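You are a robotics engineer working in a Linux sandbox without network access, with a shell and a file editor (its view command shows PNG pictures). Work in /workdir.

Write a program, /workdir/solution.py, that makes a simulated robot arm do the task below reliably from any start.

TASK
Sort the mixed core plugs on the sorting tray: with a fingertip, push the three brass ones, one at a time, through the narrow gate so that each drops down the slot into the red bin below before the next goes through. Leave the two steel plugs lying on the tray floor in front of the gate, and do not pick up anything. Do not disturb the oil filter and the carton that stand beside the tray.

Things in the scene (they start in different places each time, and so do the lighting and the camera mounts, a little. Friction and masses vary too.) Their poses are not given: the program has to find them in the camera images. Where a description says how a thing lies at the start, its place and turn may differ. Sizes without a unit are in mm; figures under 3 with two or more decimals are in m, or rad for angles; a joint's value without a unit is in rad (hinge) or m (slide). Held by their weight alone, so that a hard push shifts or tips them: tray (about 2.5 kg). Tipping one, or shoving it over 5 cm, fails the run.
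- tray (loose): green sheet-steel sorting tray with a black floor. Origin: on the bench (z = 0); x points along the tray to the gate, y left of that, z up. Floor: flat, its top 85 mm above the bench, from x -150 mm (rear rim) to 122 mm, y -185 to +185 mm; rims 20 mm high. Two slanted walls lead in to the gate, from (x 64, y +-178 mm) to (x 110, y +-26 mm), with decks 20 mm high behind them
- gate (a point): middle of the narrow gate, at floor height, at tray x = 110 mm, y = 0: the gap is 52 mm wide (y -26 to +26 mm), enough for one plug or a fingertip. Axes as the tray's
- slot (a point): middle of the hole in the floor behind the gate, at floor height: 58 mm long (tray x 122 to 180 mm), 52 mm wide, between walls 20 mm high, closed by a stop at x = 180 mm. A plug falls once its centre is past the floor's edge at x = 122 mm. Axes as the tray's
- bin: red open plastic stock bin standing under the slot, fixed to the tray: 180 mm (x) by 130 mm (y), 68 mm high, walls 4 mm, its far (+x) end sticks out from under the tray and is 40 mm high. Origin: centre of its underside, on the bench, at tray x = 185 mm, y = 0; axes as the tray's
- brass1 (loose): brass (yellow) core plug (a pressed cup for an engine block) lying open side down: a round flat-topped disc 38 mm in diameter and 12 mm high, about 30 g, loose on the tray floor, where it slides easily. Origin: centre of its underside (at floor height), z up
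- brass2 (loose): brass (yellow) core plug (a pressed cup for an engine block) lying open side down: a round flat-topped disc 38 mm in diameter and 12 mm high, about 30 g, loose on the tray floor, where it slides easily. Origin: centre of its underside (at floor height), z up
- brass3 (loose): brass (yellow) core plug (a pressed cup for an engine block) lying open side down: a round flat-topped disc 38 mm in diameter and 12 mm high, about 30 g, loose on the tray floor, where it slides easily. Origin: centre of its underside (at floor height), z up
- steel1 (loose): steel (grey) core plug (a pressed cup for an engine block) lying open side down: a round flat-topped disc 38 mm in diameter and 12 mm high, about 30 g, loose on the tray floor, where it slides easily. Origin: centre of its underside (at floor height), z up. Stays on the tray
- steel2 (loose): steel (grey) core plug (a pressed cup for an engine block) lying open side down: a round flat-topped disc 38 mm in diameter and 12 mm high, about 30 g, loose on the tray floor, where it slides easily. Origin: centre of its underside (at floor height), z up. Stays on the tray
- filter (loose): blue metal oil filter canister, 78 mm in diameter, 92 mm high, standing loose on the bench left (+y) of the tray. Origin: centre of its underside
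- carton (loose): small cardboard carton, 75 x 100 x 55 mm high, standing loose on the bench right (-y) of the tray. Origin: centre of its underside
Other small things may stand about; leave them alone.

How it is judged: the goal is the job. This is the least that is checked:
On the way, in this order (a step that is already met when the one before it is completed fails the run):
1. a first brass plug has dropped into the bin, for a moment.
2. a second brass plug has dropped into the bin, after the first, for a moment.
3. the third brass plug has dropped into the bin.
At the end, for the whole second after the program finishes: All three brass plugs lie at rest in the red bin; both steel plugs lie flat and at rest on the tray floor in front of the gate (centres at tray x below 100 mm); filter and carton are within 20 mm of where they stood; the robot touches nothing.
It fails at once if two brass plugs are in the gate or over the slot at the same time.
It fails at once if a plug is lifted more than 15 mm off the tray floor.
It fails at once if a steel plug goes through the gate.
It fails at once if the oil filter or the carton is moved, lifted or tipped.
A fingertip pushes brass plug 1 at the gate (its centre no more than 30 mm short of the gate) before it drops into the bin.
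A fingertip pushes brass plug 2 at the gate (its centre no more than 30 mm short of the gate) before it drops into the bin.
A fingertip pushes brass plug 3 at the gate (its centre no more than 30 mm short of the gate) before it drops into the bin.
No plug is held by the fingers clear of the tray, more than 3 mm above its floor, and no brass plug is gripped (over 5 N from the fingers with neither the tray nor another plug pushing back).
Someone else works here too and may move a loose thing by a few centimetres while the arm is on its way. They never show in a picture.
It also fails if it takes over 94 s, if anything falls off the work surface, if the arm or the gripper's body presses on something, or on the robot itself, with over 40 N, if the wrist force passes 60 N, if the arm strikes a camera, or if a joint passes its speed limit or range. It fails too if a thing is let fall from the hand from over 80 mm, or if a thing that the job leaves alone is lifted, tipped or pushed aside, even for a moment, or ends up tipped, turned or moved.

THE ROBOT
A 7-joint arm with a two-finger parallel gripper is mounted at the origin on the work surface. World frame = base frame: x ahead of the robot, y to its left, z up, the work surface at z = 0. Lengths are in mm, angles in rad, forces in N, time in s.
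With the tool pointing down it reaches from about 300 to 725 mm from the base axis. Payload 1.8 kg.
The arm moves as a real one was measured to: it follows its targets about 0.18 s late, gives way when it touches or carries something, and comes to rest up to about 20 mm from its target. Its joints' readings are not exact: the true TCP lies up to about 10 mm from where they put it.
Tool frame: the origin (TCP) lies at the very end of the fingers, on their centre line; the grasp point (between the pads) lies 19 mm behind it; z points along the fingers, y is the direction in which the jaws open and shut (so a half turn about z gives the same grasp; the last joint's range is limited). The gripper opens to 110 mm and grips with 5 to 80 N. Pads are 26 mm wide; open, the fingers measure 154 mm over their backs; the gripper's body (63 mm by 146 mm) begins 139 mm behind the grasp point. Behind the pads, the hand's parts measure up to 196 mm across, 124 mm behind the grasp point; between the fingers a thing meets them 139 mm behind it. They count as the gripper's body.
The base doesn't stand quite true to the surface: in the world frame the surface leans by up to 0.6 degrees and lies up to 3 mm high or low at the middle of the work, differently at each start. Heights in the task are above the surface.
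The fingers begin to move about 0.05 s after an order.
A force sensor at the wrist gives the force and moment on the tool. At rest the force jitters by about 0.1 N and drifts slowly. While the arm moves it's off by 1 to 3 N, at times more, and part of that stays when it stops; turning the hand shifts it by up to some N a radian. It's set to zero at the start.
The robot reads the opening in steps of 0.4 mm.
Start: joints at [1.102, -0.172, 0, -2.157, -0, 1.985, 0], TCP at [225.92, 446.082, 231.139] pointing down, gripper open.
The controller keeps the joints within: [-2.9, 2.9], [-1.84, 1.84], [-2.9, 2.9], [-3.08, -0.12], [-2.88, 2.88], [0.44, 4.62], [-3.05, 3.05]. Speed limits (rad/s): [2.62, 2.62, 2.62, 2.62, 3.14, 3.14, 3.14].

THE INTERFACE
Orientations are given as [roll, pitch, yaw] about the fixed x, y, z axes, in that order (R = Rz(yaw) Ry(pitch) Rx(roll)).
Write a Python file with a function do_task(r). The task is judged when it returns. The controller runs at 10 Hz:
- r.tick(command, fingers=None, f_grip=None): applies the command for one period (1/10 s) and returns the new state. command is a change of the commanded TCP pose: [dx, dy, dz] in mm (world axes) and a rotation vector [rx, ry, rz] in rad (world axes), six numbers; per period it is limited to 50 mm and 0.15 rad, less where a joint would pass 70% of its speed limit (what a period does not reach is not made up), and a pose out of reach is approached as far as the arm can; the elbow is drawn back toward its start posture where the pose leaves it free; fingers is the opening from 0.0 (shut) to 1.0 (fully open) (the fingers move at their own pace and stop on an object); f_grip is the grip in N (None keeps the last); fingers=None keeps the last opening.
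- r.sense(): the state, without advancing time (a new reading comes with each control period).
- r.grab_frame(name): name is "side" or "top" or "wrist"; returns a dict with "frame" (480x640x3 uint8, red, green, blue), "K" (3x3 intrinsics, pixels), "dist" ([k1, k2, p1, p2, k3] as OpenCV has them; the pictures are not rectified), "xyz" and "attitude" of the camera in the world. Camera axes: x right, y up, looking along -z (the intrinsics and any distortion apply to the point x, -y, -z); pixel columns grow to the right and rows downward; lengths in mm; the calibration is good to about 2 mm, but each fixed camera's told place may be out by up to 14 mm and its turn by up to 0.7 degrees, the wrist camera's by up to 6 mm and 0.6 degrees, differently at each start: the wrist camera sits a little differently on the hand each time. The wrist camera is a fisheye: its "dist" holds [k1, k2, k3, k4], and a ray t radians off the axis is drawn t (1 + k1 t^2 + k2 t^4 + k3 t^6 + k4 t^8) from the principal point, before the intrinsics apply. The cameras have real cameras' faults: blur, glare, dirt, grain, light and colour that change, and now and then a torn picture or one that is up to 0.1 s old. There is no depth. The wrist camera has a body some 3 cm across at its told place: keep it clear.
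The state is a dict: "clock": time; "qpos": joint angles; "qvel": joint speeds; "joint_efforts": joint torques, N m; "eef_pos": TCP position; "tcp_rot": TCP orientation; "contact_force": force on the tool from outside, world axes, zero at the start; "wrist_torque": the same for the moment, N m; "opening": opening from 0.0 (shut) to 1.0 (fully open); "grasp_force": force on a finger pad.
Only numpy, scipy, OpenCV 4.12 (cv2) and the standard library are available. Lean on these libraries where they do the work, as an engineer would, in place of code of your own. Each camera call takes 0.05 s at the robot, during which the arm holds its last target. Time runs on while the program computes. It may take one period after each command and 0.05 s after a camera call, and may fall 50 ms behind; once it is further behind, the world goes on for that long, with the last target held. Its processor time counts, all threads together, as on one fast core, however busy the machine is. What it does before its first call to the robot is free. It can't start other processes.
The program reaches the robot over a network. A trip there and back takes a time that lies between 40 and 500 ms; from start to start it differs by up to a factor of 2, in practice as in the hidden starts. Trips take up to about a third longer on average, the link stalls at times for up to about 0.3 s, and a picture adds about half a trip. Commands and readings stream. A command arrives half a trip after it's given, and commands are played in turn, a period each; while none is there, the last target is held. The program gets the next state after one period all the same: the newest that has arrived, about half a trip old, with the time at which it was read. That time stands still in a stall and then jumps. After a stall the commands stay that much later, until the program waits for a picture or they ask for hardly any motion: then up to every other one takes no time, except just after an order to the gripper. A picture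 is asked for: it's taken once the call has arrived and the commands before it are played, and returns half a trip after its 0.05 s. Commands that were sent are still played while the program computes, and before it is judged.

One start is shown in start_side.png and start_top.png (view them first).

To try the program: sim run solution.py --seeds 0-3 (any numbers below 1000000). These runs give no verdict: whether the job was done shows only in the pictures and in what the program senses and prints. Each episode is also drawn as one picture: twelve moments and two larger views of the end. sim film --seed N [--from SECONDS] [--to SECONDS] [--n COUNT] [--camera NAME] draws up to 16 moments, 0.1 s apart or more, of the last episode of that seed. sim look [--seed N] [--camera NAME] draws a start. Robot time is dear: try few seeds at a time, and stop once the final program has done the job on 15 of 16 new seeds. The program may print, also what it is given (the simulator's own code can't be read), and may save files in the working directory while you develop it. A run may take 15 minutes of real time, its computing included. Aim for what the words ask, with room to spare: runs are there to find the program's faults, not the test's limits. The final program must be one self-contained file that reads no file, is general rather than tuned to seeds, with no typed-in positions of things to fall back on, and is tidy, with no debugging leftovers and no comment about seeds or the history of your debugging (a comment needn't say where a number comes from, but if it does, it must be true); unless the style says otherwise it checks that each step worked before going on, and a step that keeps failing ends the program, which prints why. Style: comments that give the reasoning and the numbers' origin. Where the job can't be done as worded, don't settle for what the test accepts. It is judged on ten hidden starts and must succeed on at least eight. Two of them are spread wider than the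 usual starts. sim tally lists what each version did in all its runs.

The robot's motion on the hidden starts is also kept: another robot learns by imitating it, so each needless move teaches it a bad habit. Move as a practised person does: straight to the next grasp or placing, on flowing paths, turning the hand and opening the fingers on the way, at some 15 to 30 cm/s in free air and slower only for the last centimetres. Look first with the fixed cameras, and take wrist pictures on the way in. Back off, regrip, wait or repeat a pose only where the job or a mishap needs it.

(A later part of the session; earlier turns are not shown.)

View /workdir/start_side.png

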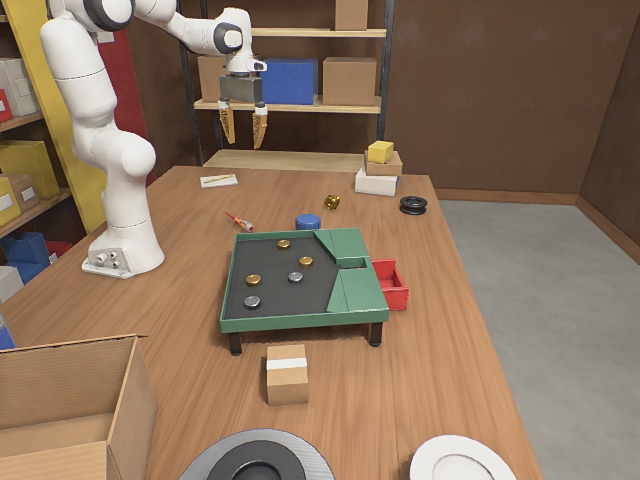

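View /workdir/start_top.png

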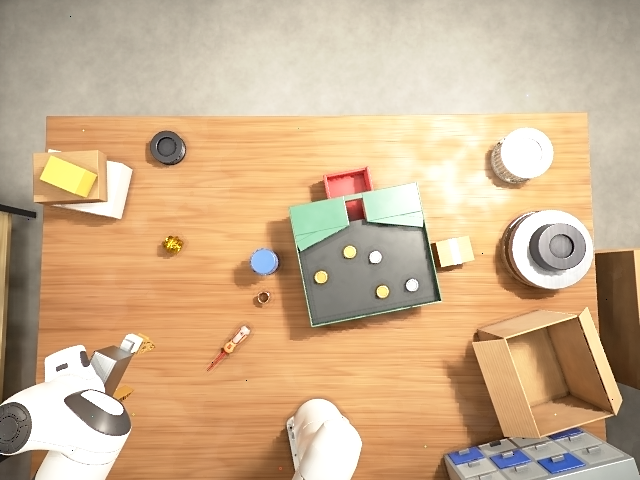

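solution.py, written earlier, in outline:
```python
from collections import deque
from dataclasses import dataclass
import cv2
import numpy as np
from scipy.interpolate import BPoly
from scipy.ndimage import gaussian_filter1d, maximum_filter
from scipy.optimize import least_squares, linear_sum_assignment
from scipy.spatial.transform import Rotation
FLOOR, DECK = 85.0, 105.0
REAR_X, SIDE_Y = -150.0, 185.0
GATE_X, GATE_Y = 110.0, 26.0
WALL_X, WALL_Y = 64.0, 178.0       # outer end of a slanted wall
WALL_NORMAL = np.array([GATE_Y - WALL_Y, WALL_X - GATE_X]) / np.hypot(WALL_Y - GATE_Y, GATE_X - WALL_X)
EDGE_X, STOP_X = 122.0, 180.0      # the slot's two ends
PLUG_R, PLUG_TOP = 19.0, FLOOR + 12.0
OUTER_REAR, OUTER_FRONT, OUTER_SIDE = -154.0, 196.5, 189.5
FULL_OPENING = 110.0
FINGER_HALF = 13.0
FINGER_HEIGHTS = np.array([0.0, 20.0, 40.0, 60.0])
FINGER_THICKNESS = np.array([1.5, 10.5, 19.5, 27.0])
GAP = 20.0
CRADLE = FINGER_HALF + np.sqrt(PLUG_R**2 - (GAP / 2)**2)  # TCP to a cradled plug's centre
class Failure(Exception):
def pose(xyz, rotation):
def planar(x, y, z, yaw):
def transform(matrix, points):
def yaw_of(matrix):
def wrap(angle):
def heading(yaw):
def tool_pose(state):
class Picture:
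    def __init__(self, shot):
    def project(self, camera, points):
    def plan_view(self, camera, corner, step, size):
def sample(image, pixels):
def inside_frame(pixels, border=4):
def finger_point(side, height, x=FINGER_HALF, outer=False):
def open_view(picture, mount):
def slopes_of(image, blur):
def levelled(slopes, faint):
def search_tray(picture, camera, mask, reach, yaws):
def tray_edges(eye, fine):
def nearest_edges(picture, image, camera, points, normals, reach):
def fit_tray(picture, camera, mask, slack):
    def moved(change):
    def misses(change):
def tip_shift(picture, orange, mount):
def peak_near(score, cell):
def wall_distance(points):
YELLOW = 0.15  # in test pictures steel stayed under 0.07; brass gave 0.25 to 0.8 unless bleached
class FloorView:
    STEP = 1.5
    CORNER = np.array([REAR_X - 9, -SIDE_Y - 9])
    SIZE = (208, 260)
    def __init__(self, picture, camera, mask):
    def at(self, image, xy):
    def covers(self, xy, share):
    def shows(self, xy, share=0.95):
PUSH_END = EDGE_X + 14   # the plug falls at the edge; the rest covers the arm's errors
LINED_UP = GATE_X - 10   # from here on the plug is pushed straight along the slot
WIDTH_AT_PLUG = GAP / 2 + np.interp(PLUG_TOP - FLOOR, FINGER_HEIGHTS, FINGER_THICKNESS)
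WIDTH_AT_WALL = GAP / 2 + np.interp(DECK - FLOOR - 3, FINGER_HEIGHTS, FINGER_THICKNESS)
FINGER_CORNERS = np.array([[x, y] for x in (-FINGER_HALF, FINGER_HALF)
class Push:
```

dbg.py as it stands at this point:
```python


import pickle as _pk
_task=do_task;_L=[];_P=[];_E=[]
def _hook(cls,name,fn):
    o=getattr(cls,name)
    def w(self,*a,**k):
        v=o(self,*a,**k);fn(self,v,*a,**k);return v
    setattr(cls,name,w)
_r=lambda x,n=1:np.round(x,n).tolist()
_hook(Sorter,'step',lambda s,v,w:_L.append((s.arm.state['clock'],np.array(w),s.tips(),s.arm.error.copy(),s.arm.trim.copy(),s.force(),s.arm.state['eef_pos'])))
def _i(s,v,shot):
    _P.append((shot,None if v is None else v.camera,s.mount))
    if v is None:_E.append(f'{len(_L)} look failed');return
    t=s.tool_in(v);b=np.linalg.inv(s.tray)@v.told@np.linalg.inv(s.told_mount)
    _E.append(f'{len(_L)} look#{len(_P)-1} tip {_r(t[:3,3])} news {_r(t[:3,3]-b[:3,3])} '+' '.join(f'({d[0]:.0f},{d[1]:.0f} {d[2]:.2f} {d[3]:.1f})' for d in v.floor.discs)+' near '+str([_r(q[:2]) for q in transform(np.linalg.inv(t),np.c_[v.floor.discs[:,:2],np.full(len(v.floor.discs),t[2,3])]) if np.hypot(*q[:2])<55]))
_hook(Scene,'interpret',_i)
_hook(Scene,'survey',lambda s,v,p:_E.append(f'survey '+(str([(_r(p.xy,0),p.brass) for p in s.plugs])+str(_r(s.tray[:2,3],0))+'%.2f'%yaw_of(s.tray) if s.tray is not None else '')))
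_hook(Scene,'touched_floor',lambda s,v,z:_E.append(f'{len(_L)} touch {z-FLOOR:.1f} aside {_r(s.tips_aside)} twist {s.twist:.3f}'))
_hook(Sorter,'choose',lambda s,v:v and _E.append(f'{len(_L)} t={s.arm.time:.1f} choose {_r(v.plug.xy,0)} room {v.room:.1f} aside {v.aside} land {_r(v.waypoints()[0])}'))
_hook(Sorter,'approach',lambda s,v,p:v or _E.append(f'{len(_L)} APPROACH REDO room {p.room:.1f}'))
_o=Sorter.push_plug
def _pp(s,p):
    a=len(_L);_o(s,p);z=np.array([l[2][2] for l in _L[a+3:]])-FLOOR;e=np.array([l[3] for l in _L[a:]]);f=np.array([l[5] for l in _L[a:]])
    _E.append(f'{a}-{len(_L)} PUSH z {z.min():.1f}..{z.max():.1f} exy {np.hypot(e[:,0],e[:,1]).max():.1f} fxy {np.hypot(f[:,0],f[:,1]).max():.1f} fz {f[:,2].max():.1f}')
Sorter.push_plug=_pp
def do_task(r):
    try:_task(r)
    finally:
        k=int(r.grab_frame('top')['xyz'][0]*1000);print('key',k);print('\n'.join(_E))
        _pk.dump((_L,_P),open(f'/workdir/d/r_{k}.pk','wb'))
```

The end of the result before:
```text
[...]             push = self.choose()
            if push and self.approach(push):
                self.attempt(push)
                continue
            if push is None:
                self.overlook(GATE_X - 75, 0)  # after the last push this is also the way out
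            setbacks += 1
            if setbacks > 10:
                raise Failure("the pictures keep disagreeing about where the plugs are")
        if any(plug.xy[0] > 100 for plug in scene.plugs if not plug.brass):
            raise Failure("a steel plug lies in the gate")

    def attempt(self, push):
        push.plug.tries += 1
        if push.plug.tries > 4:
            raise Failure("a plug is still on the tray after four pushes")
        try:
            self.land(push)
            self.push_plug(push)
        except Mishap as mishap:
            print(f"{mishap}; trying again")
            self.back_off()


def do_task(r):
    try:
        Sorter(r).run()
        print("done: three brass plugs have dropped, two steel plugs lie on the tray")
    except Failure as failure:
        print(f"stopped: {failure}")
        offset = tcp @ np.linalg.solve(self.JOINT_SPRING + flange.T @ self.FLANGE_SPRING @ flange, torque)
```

```bash
cd /workdir; cat > t17.py <<'E'
from solution import *
import pickle
o=[]
for k in (413688,434677,434800):
  P=pickle.load(open(f'd/r_{k}.pk','rb'))[1]
  for shot,cam,mount in (P[1],P[4]):
    p=Picture(shot);im=cv2.resize((shot['frame'][190:350,260:420,::-1]*(255/np.percentile(shot['frame'],97))).clip(0,255).astype(np.uint8),None,fx=4,fy=4,interpolation=cv2.INTER_CUBIC)
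    U=lambda u:tuple(((u-[260,190]+.5)*4).astype(int).tolist())
    for sd in(-1,1):
        for u in p.project(mount,np.vstack([finger_point(sd,FINGER_HEIGHTS,outer=True),finger_point(sd,FINGER_HEIGHTS),finger_point(sd,FINGER_HEIGHTS,x=-13)])): cv2.circle(im,U(u),2,(0,0,255),-1)
    for d in FloorView(p,cam,open_view(p,mount)).discs:
        for u in p.project(cam,np.c_[d[:2]+19*heading(np.arange(0,6.3,.3)),np.full(21,96)]):cv2.circle(im,U(u),2,(255,0,0),-1)
    o.append(im)
cv2.imwrite('m.png',np.vstack([np.hstack(o[::2]),np.hstack(o[1::2])]))
E
python3 t17.py; sed -n 316,730p solution.py
```

View /workdir/m.png

```text
    beside_slanted = x * WALL_NORMAL[1] - y * WALL_NORMAL[0] > 0
    front = np.where(beside_slanted, slanted, np.where(x > 0, -y, np.hypot(x, y)))
    front = np.where((x > 0) & (y > 0), -y, front)
    return np.minimum(front, np.minimum(points[..., 0] - REAR_X, SIDE_Y - np.abs(points[..., 1])))


YELLOW = 0.15  # in test pictures steel stayed under 0.07; brass gave 0.25 to 0.8 unless bleached


class FloorView:
    """The plug-sized bright discs in a plan view of the tray floor."""

    STEP = 1.5
    CORNER = np.array([REAR_X - 9, -SIDE_Y - 9])
    SIZE = (208, 260)

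    def __init__(self, picture, camera, mask):
        # A plug's clearest outline is the rounded edge just below its top.
        pixels = picture.plan_view(camera, np.r_[self.CORNER, PLUG_TOP - 1], self.STEP, self.SIZE)
        seen = (inside_frame(pixels) & (sample(mask, pixels) > 0)).astype(np.float32)
        log = sample(picture.log, pixels)
        # Red and green carry both metals' brightness.
        slopes = levelled(slopes_of(log[..., 0] + log[..., 1], 1.0), 0.04) * seen[..., None]
        x, y = np.meshgrid(*[np.arange(-16, 17, dtype=np.float32) * self.STEP] * 2)
        radius = np.hypot(x, y) + 1e-6
        ring = np.exp(-0.5 * ((radius - PLUG_R) / 1.5)**2)
        ring /= ring.sum()
        self.visible = cv2.filter2D(seen, -1, ring)
        self.burnt = cv2.filter2D(sample(picture.burnt, pixels), -1, ring)
        # The score is the share of a plug-sized ring on which brightness falls outward.
        score = sum(cv2.filter2D(slope, -1, -ring * axis / radius)
                    for slope, axis in zip(cv2.split(slopes), (x, y))) / np.maximum(self.visible, 0.6)
        self.discs = []  # rows of x, y, score, yellowness
        yellow = (log[..., 0] + log[..., 1]) / 2 - log[..., 2]
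        peaks = (score > 0.5) & (score == maximum_filter(score, 19)) & (self.visible > 0.55)
        for cell in zip(*np.nonzero(peaks)):
            at = peak_near(score, cell)
            xy = self.CORNER + at * self.STEP
            if wall_distance(xy) > PLUG_R - 5 and xy[0] < EDGE_X + 3:
                tint, shown = (cv2.getRectSubPix(m, (33, 33), tuple(at)) for m in (yellow, seen))
                inner, outer = (radius < 16) & (shown > 0.5), (radius > 23) & (shown > 0.5)
                if inner.any() and outer.any():
                    # The black floor around the plug shows the colour of the light.
                    yellowness = np.median(tint[inner]) - np.median(tint[outer])
                    # The shadow along a wall can pass for part of a grey ring.
                    doubt = 0.1 * (wall_distance(xy) < 34 and yellowness < YELLOW)
                    self.discs.append([*xy, score[cell] - doubt, yellowness])
        self.discs = np.array(sorted(self.discs, key=lambda disc: -disc[2])).reshape(-1, 4)

    def at(self, image, xy):
        return sample(image, ((xy - self.CORNER) / self.STEP)[None, None])[0, 0]

    def covers(self, xy, share):
        """Whether that share of a plug's rim at xy would be in view."""
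        return self.at(self.visible, xy) > share

    def shows(self, xy, share=0.95):
        """Whether a plug at xy would surely have been found: no glare there either."""
        return self.covers(xy, share) and self.at(self.burnt, xy) < 0.05


# ---------------------------------------------------------------- planning a push

PUSH_END = EDGE_X + 14   # the plug falls at the edge; the rest covers the arm's errors
LINED_UP = GATE_X - 10   # from here on the plug is pushed straight along the slot
# Half widths of the two fingers together, at a plug's top and at a wall's top.
WIDTH_AT_PLUG = GAP / 2 + np.interp(PLUG_TOP - FLOOR, FINGER_HEIGHTS, FINGER_THICKNESS)
WIDTH_AT_WALL = GAP / 2 + np.interp(DECK - FLOOR - 3, FINGER_HEIGHTS, FINGER_THICKNESS)
FINGER_CORNERS = np.array([[x, y] for x in (-FINGER_HALF, FINGER_HALF)
                           for y in (-WIDTH_AT_WALL, WIDTH_AT_WALL)])


class Push:
    """A smooth way for one plug, clear of the others and the walls, found by sampling.

    The plug follows a Bezier curve and the hand turns with it, so that the plug always
    lies in front of the tips. A way is described by nine numbers: first direction; length
    of the first and the last leg; two middle control points' offsets; the hand's first
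    turn away from the direction (of use beside a wall); room between tips and plug on landing.
    """

    LOW = np.array([-2.2, 5, 8, -130, -130, -130, -130, -0.4, 5])
    HIGH = np.array([2.2, 110, 90, 130, 130, 130, 130, 0.4, 12])

    def __init__(self, plug, others, aside=False):
        """Plan through the gate, or with `aside` a short straight way out of the traffic."""
        self.plug, self.aside = plug, aside
        self.start, self.others = plug.xy, np.array([other.xy for other in others])
        self.random = np.random.default_rng(0)
        shapes = self.random.uniform(self.LOW, self.HIGH, (900, 9))
        shapes[:, 3:7] *= self.random.uniform(0, 1, (900, 1))**2  # mostly gentle bends
        self.improve(shapes, 7)

    def refresh(self, others):
        """Adapt the way to the plugs' latest places."""
        self.start, self.others = self.plug.xy, np.array([other.xy for other in others])
        self.improve(self.shape[None], 2)

    def improve(self, shapes, rounds):
        """Cross-entropy search: draw new shapes around the best so far."""
        for _ in range(rounds):
            best = shapes[np.argsort(self.rate(shapes)[0])[:10]]
            drawn = self.random.normal(size=(120, 9)) * (0.6 * best.std(0) + 0.01 * self.HIGH)
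            shapes = np.clip(np.vstack([best, best[np.arange(120) % min(len(best), 4)] + drawn]),
                             self.LOW, self.HIGH)
        cost, room = self.rate(shapes)
        pick = cost.argmin()
        self.shape, self.cost, self.room = shapes[pick], cost[pick], room[pick]

    def ways(self, shapes, count):
        """The plug's places and the hand's yaws; the first entry is the hand's landing."""
        direction = heading(shapes[:, 0])
        if self.aside:
            length = np.linspace(0, 1, count)[:, None] * (25 + shapes[:, 1, None, None])
            xy = self.start + length * direction[:, None]
            yaw = np.repeat(shapes[:, :1], count, 1)
        else:
            end = np.array([max(LINED_UP, min(self.start[0] + 25, PUSH_END - 1)), 0.0])
            second = self.start + shapes[:, 1:2] * direction
            fifth = end - shapes[:, 2:3] * [1, 0]
            control = np.stack(np.broadcast_arrays(
                self.start, second, (2 * second + fifth) / 3 + shapes[:, 3:5],
                (second + 2 * fifth) / 3 + shapes[:, 5:7], fifth, end))
            curve, along = BPoly(control[:, None], [0, 1]), np.linspace(0, 1, count)
            xy, tangent = (curve(along, order).transpose(1, 0, 2) for order in (0, 1))
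            yaw = np.arctan2(tangent[..., 1], tangent[..., 0])
        gone = np.cumsum(np.linalg.norm(np.diff(xy, axis=1, prepend=xy[:, :1]), axis=2), 1)
        yaw = yaw + shapes[:, 7:8] * np.clip(1 - gone / 60, 0, 1)
        landing = xy[:, 0] - shapes[:, 8:9] * heading(yaw[:, 0])
        return np.concatenate([landing[:, None], xy], 1), np.c_[yaw[:, 0], yaw]

    def rooms(self, xy, yaw):
        """Free room of plug and of fingers, each to the nearest other plug and wall."""
        forward = heading(yaw)
        left = forward[..., ::-1] * [-1, 1]
        tcp = xy - CRADLE * forward
        plug_plug = fingers_plug = np.inf
        for other in self.others:
            plug_plug = np.minimum(plug_plug, np.linalg.norm(xy - other, axis=-1) - 2 * PLUG_R)
            fingers_plug = np.minimum(fingers_plug, np.hypot(
                np.maximum(np.abs(((other - tcp) * forward).sum(-1)) - FINGER_HALF, 0),
                np.maximum(np.abs(((other - tcp) * left).sum(-1)) - WIDTH_AT_PLUG, 0)) - PLUG_R)
        fingers_wall = np.min([wall_distance(tcp + x * forward + y * left)
                               for x, y in FINGER_CORNERS], 0)
        return plug_plug, fingers_plug, wall_distance(xy) - PLUG_R, fingers_wall

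    def rate(self, shapes):
        """Each shape's cost (about mm of travel) and the least room along it."""
        xy, yaw = self.ways(shapes, 22)
        rooms = np.array(self.rooms(xy, yaw))
        # The plug's room at its start is given: it only counts if the way makes it less.
        given = np.minimum(rooms[[0, 2], :, 1:2], 0)
        rooms[[0, 2]] -= given
        rooms[[0, 2], :, 0] = np.inf
        # Wanted: 14 mm to other plugs, and the 7 mm to the walls that the gate allows.
        lack = np.maximum(np.array([14, 14, 7, 7])[:, None, None] - rooms, 0)
        room = rooms.min((0, 2))
        step = np.linalg.norm(np.diff(xy, axis=1), axis=2)
        turn = np.abs(np.diff(yaw, axis=1))
        cost = (step.sum(1) + 25 * turn.sum(1) + 900 * (turn**2 / (step + 1)).sum(1)
                + 1.5 * (lack.max(2)**2).sum(0) + 2 * (lack**2).mean(2).sum(0)
                + 3 * lack[3, :, 0]**2 + 60 * np.maximum(2 - room, 0)
                + 1.5 * (self.HIGH[8] - shapes[:, 8])**2 + 400 * shapes[:, 7]**2
                # Turned further than this, the wrist camera loses sight of the gate.
                + 500 * np.maximum(np.abs(yaw).max(1) - 1.7, 0))
        if self.aside:  # end well away from the gate
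            cost += 10 * np.maximum(130 - np.linalg.norm(xy[:, -1] - [GATE_X, 0], axis=1), 0)
        return cost, room

    def waypoints(self):
        """The TCP's (x, y, yaw) from the landing to the end of the push."""
        xy, yaw = (part[0] for part in self.ways(self.shape[None], 80))
        if not self.aside:
            xy, yaw = np.vstack([xy, [PUSH_END, 0]]), np.r_[yaw, 0]
        return np.c_[xy - CRADLE * heading(yaw), yaw]


# ---------------------------------------------------------------- moving

PERIOD = 0.1
HOVER_Z = FLOOR + 4     # tips while pushing: off the floor, well below a plug's top
LOOK_Z = DECK + 10      # tips above a landing place: clear of rims and plugs
TRAVEL_Z = DECK + 24    # the arm was seen to dip up to 9 mm when it sets off backward


def ease(u):
    u = np.clip(u, 0, 1)
    return u * u * (3 - 2 * u)


def flight(start, end):
    """Waypoints, one a period: up out of the tray if need be, across, and down to `end`."""
    # An eased move peaks at 1.5 times its mean speed: here at 330 mm/s or 1.3 rad/s.
    across = max(np.linalg.norm(end[:2] - start[:2]) / 220, abs(end[3] - start[3]) / 0.87, 0.5)
    low = start[2] < DECK + 5
    delay = 0.3 if low else 0.0  # the tips leave the walls before the hand turns
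    # The height is reached a little after the place, so the hand arrives moving downward
    # and a picture taken then is sharp.
    total = delay + across + 0.2
    t = np.linspace(0, total, int(np.ceil(total / PERIOD)) + 1)[1:]
    path = start + ease((t - delay) / across)[:, None] * (end - start)
    if low:
        top = max(TRAVEL_Z, end[2])
        path[:, 2] = (start[2] + (top - start[2]) * ease(t / (0.5 + (top - TRAVEL_Z) / 100))
                      + (end[2] - top) * ease(1 - (total - t) / 0.6))
    else:
        path[:, 2] = start[2] + (end[2] - start[2]) * ease(t / total)
    return path


def timed_push(way):
    """Waypoints, one a period, along a push's (x, y, yaw)."""
    step = np.abs(np.diff(way, axis=0))
    # Slow enough for the plug not to slide on ahead, and slower still through the gate.
    plug_x = way[1:, 0] + CRADLE * np.cos(way[1:, 2])
    speed = np.interp(plug_x, [GATE_X - 60, GATE_X - 15], [110, 65])
    t = np.r_[0, np.cumsum(np.maximum(np.hypot(*step[:, :2].T) / speed, step[:, 2] / 0.8))]
    # Smoothing in time gives a gentle start, corners and stop.
    ticks = np.arange(-2 * PERIOD, t[-1] + 3 * PERIOD, PERIOD)
    path = gaussian_filter1d(np.column_stack([np.interp(ticks, t, part) for part in way.T]),
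                             1.0, axis=0, mode="nearest")[1:]
    return np.insert(path, 2, HOVER_Z, axis=1)


def jacobians(state):
    """The flange's and the TCP's motion (m, rad) per joint turn, by a Franka arm's links."""
    links = ((0, 333, 0), (0, 0, -1), (0, 316, 1), (82.5, 0, 1), (-82.5, 384, -1), (0, 0, 1), (88, 0, 1))
    frame, joints = np.eye(4), []
    for (length, offset, twist), angle in zip(links, state["qpos"]):
        frame = frame @ pose([length, 0, 0], Rotation.from_euler("x", twist * np.pi / 2))
        frame = frame @ planar(0, 0, offset, angle)
        joints.append(frame[:3, 2:])
    axes, places = np.transpose(joints, (2, 0, 1))
    return [np.c_[np.cross(axes, (point - places) / 1000), axes].T
            for point in (places[-1] + 107 * axes[-1], state["eef_pos"])]


class Arm:
    """Makes the arm's reading follow goals (x, y, z, yaw) in the world frame.

    The arm is soft: friction and damping hold it some 10 mm off its path, on a side that
    changes whenever a joint turns back. A model gives the lead that makes up for that,
    and what is left is trimmed away from the readings.
    """

    # Springs and dampers at the joints and at the flange, and the joints' friction, in SI
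    # units. All fitted together to logged moves: good as a whole, not one by one.
    JOINT_SPRING = np.diag([44, 6, 51, 28, 36, 7.3, 17])
    JOINT_DAMPER = np.diag([6.1, 2.3, 5.2, 6.0, 0.8, 0.06, 1.6])
    FLANGE_SPRING = np.diag([288] * 3 + [17.7] * 3)
    FLANGE_DAMPER = np.diag([33] * 3 + [2.9] * 3)
    FRICTION = np.array([0.42, 0.6, 0.6, 0.8, 0.95, 0.47, 0.78])
    LAG = 0.32  # command to reading, the network included, from the same logs

    def __init__(self, robot):
        self.robot, self.state = robot, robot.sense()
        self.goal = self.reading()
        self.command = np.insert(self.goal, 3, [0.0, 0.0])  # x, y, z and three turns
        self.turning = np.zeros(7)  # each joint's last direction, -1 to 1
        self.trim, self.error = np.zeros(4), np.zeros(4)
        self.time = self.state["clock"]
        self.held_up_until = -1.0  # while the floor is felt for, height errors aren't trimmed
        self.sent = deque([np.r_[self.time, self.goal, self.trim]], maxlen=30)

    def reading(self):
        return np.r_[self.state["eef_pos"], yaw_of(tool_pose(self.state))]

    def lead(self, goal):
        """The offset of the command whose spring force overcomes friction and damping."""
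        move = goal - self.goal
        velocity = np.r_[move[:3] / 1000, 0, 0, wrap(move[3])] / PERIOD
        flange, tcp = jacobians(self.state)
        speeds = np.linalg.pinv(tcp) @ velocity
        self.turning = np.clip(self.turning + speeds * PERIOD / 0.002, -1, 1)
        # Friction varies from start to start; too little lead is safer than too much.
        torque = (0.9 * self.FRICTION * self.turning
                  + (self.JOINT_DAMPER + flange.T @ self.FLANGE_DAMPER @ flange) @ speeds)
        offset = tcp @ np.linalg.solve(self.JOINT_SPRING + flange.T @ self.FLANGE_SPRING @ flange, torque)
        # A lag that is the same in all directions stays on the path and smooths the motion.
        return (offset - 0.18 * velocity) * [1000, 1000, 1000, 1, 1, 1]

    def step(self, goal):
        change = np.insert(goal + self.trim, 3, [0.0, 0.0]) + self.lead(goal) - self.command
        change[5] = wrap(change[5])
        change /= max(1.0, np.linalg.norm(change[:3]) / 49, np.linalg.norm(change[3:]) / 0.149)
        before = self.state["clock"]
        self.state = self.robot.tick(change, GAP / FULL_OPENING)
        self.command, self.goal = self.command + change, goal
        self.time = max(self.time + PERIOD, self.state["clock"])
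        if self.time - self.sent[-1][0] > 1.2 * PERIOD:  # the last goal was held meanwhile
            self.sent.append(np.r_[self.time - PERIOD, self.sent[-1][1:]])
        self.sent.append(np.r_[self.time, goal, self.trim])
        if self.state["clock"] > before:
            self.learn_trim()

    def learn_trim(self):
        """Compare the reading with the past goal it answers to.

        The lag varies with the link, so the best fitting one is taken: being late along
        the path then doesn't count as an error, being beside it does.
        """
        sent, lags = np.array(self.sent), np.arange(0.2, 0.8, 0.01)
        past = np.column_stack([np.interp(self.state["clock"] - lags, sent[:, 0], column)
                                for column in sent.T[1:]])
        errors = past[:, :4] - self.reading()
        errors[:, 3] = wrap(errors[:, 3])
        best = np.argmin(((errors / [3, 3, 3, 0.03])**2).sum(1) + ((lags - self.LAG) / 0.04)**2)
        self.error = errors[best]
        # Errors at speed come from inertia and are gone when the arm slows down.
        speed = np.linalg.norm(np.gradient(past[:, :3], lags, axis=0)[best])
        gain = np.full(4, 0.55 / (1 + (speed / 140)**4))
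        gain[2] *= self.time > self.held_up_until
        limit = np.array([20, 20, 6, 0.08])
        self.trim = np.clip(self.trim + gain * (past[best, 4:] + self.error - self.trim),
                            -limit, limit)


# ---------------------------------------------------------------- what is where

@dataclass(eq=False)
class Plug:
    xy: np.ndarray
    brass: bool
    pushed: bool = False   # pushed over the edge
    dropped: bool = False  # and seen to be gone
    missing: bool = False  # not where it should be in the last picture that showed the place
    tries: int = 0


@dataclass
class Sight:
    """What one wrist picture showed."""
    told: np.ndarray      # the camera in the world, by the joint readings
    camera: np.ndarray    # the camera in the tray frame
    floor: FloorView


class Scene:
    """The tray's pose in the frame of the joint readings, and the plugs on the tray."""

    SURE = 0.66  # ring scores: plugs mostly gave over 0.7, corners and glare under 0.6

    def __init__(self, robot):
        self.robot = robot
        # With the arm at rest, a wrist picture's told pose gives the camera's told mount.
        wrist = Picture(robot.grab_frame("wrist"))
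        self.told_mount = np.linalg.inv(tool_pose(robot.sense())) @ wrist.told
        self.mount = self.told_mount
        self.orange, self.tips_aside, self.tips_deeper = 0.0, np.zeros(3), 0.0
        self.sight, self.tray, self.plugs = None, None, []
        self.twist = 0.0
        for name in ("top", "side", "top", "side"):  # glare can blind either
            self.survey(Picture(robot.grab_frame(name)))
            if self.plugs:
                break
        if self.tray is None:
            raise Failure("the fixed cameras don't show the tray")
        self.surveyed_yaw = yaw_of(self.tray)

    def survey(self, picture):
        """Find the tray, and the plugs on it, in a fixed camera's picture."""
        mask = np.ones((480, 640), np.uint8)
        ahead = planar(550, 0, 0, 0)  # the search covers the arm's reach in front of it
        tray = ahead @ search_tray(picture, np.linalg.inv(ahead) @ picture.told, mask, 400,
                                   np.arange(-1.2, 1.21, 0.06))
        # The tray stands level on the bench; only its place and turn are open.
        camera, agreement = fit_tray(picture, np.linalg.inv(tray) @ picture.told, mask,
                                     np.array([0.002, 0.002, 0.1, 20, 20, 0.5]))
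        if agreement > 0.7:
            self.tray = picture.told @ np.linalg.inv(camera)
            self.take_stock(FloorView(picture, camera, mask))

    def take_stock(self, floor):
        """List the plugs if all five show, three of them clearly yellower than the rest."""
        discs = floor.discs[:5]
        if len(discs) == 5 and discs[4, 2] > 0.58:
            discs = discs[np.argsort(-discs[:, 3])]
            if discs[2, 3] - discs[3, 3] > 0.08:
                self.plugs = [Plug(disc[:2], brass=rank < 3) for rank, disc in enumerate(discs)]
        return bool(self.plugs)

    def to_world(self, waypoint):
        return np.r_[transform(self.tray, waypoint[:3]), waypoint[3] + yaw_of(self.tray)]

    def to_tray(self, goal):
        return np.r_[transform(np.linalg.inv(self.tray), goal[:3]), wrap(goal[3] - yaw_of(self.tray))]

    def interpret(self, shot):
        """Fit the tray in a wrist picture and find the discs on it; None if that fails."""
        picture = Picture(shot)
        # Summed over the pictures, the fingers stay and their background fades.
        self.orange = self.orange + picture.orange
        self.tips_aside = tip_shift(picture, self.orange, self.told_mount)
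        self.place_mount()
        mask = open_view(picture, self.mount)
        if self.sight:
            expected = self.sight.camera @ np.linalg.inv(self.sight.told) @ picture.told
        else:
            expected = np.linalg.inv(self.tray) @ picture.told

        def fit_from(start):
            camera, agreement = fit_tray(picture, start, mask, np.array([0.03, 0.03, 0.1, 20, 20, 10]))
            # A tray can be slid and turned, not raised or tilted. The first picture has the
            # fixed camera's and the arm's errors to allow for as well.
            rise = abs(camera[2, 3] - expected[2, 3])
            tilt = np.linalg.norm(camera[2, :3] - expected[2, :3])
            level = rise < 10 and tilt < 0.04 if self.sight else rise < 25 and tilt < 0.08
            return agreement * level, camera

        # The edge fit only reaches a centimetre, so first see whether the tray has been moved.
        moved = search_tray(picture, expected, mask, 90, np.arange(-0.28, 0.29, 0.07))
        agreement, camera = fit_from(np.linalg.inv(moved) @ expected)
        if agreement < 0.75:
            agreement, camera = max((agreement, camera), fit_from(expected), key=lambda fit: fit[0])
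        if agreement < 0.6:  # good fits gave 0.65 to 1
```

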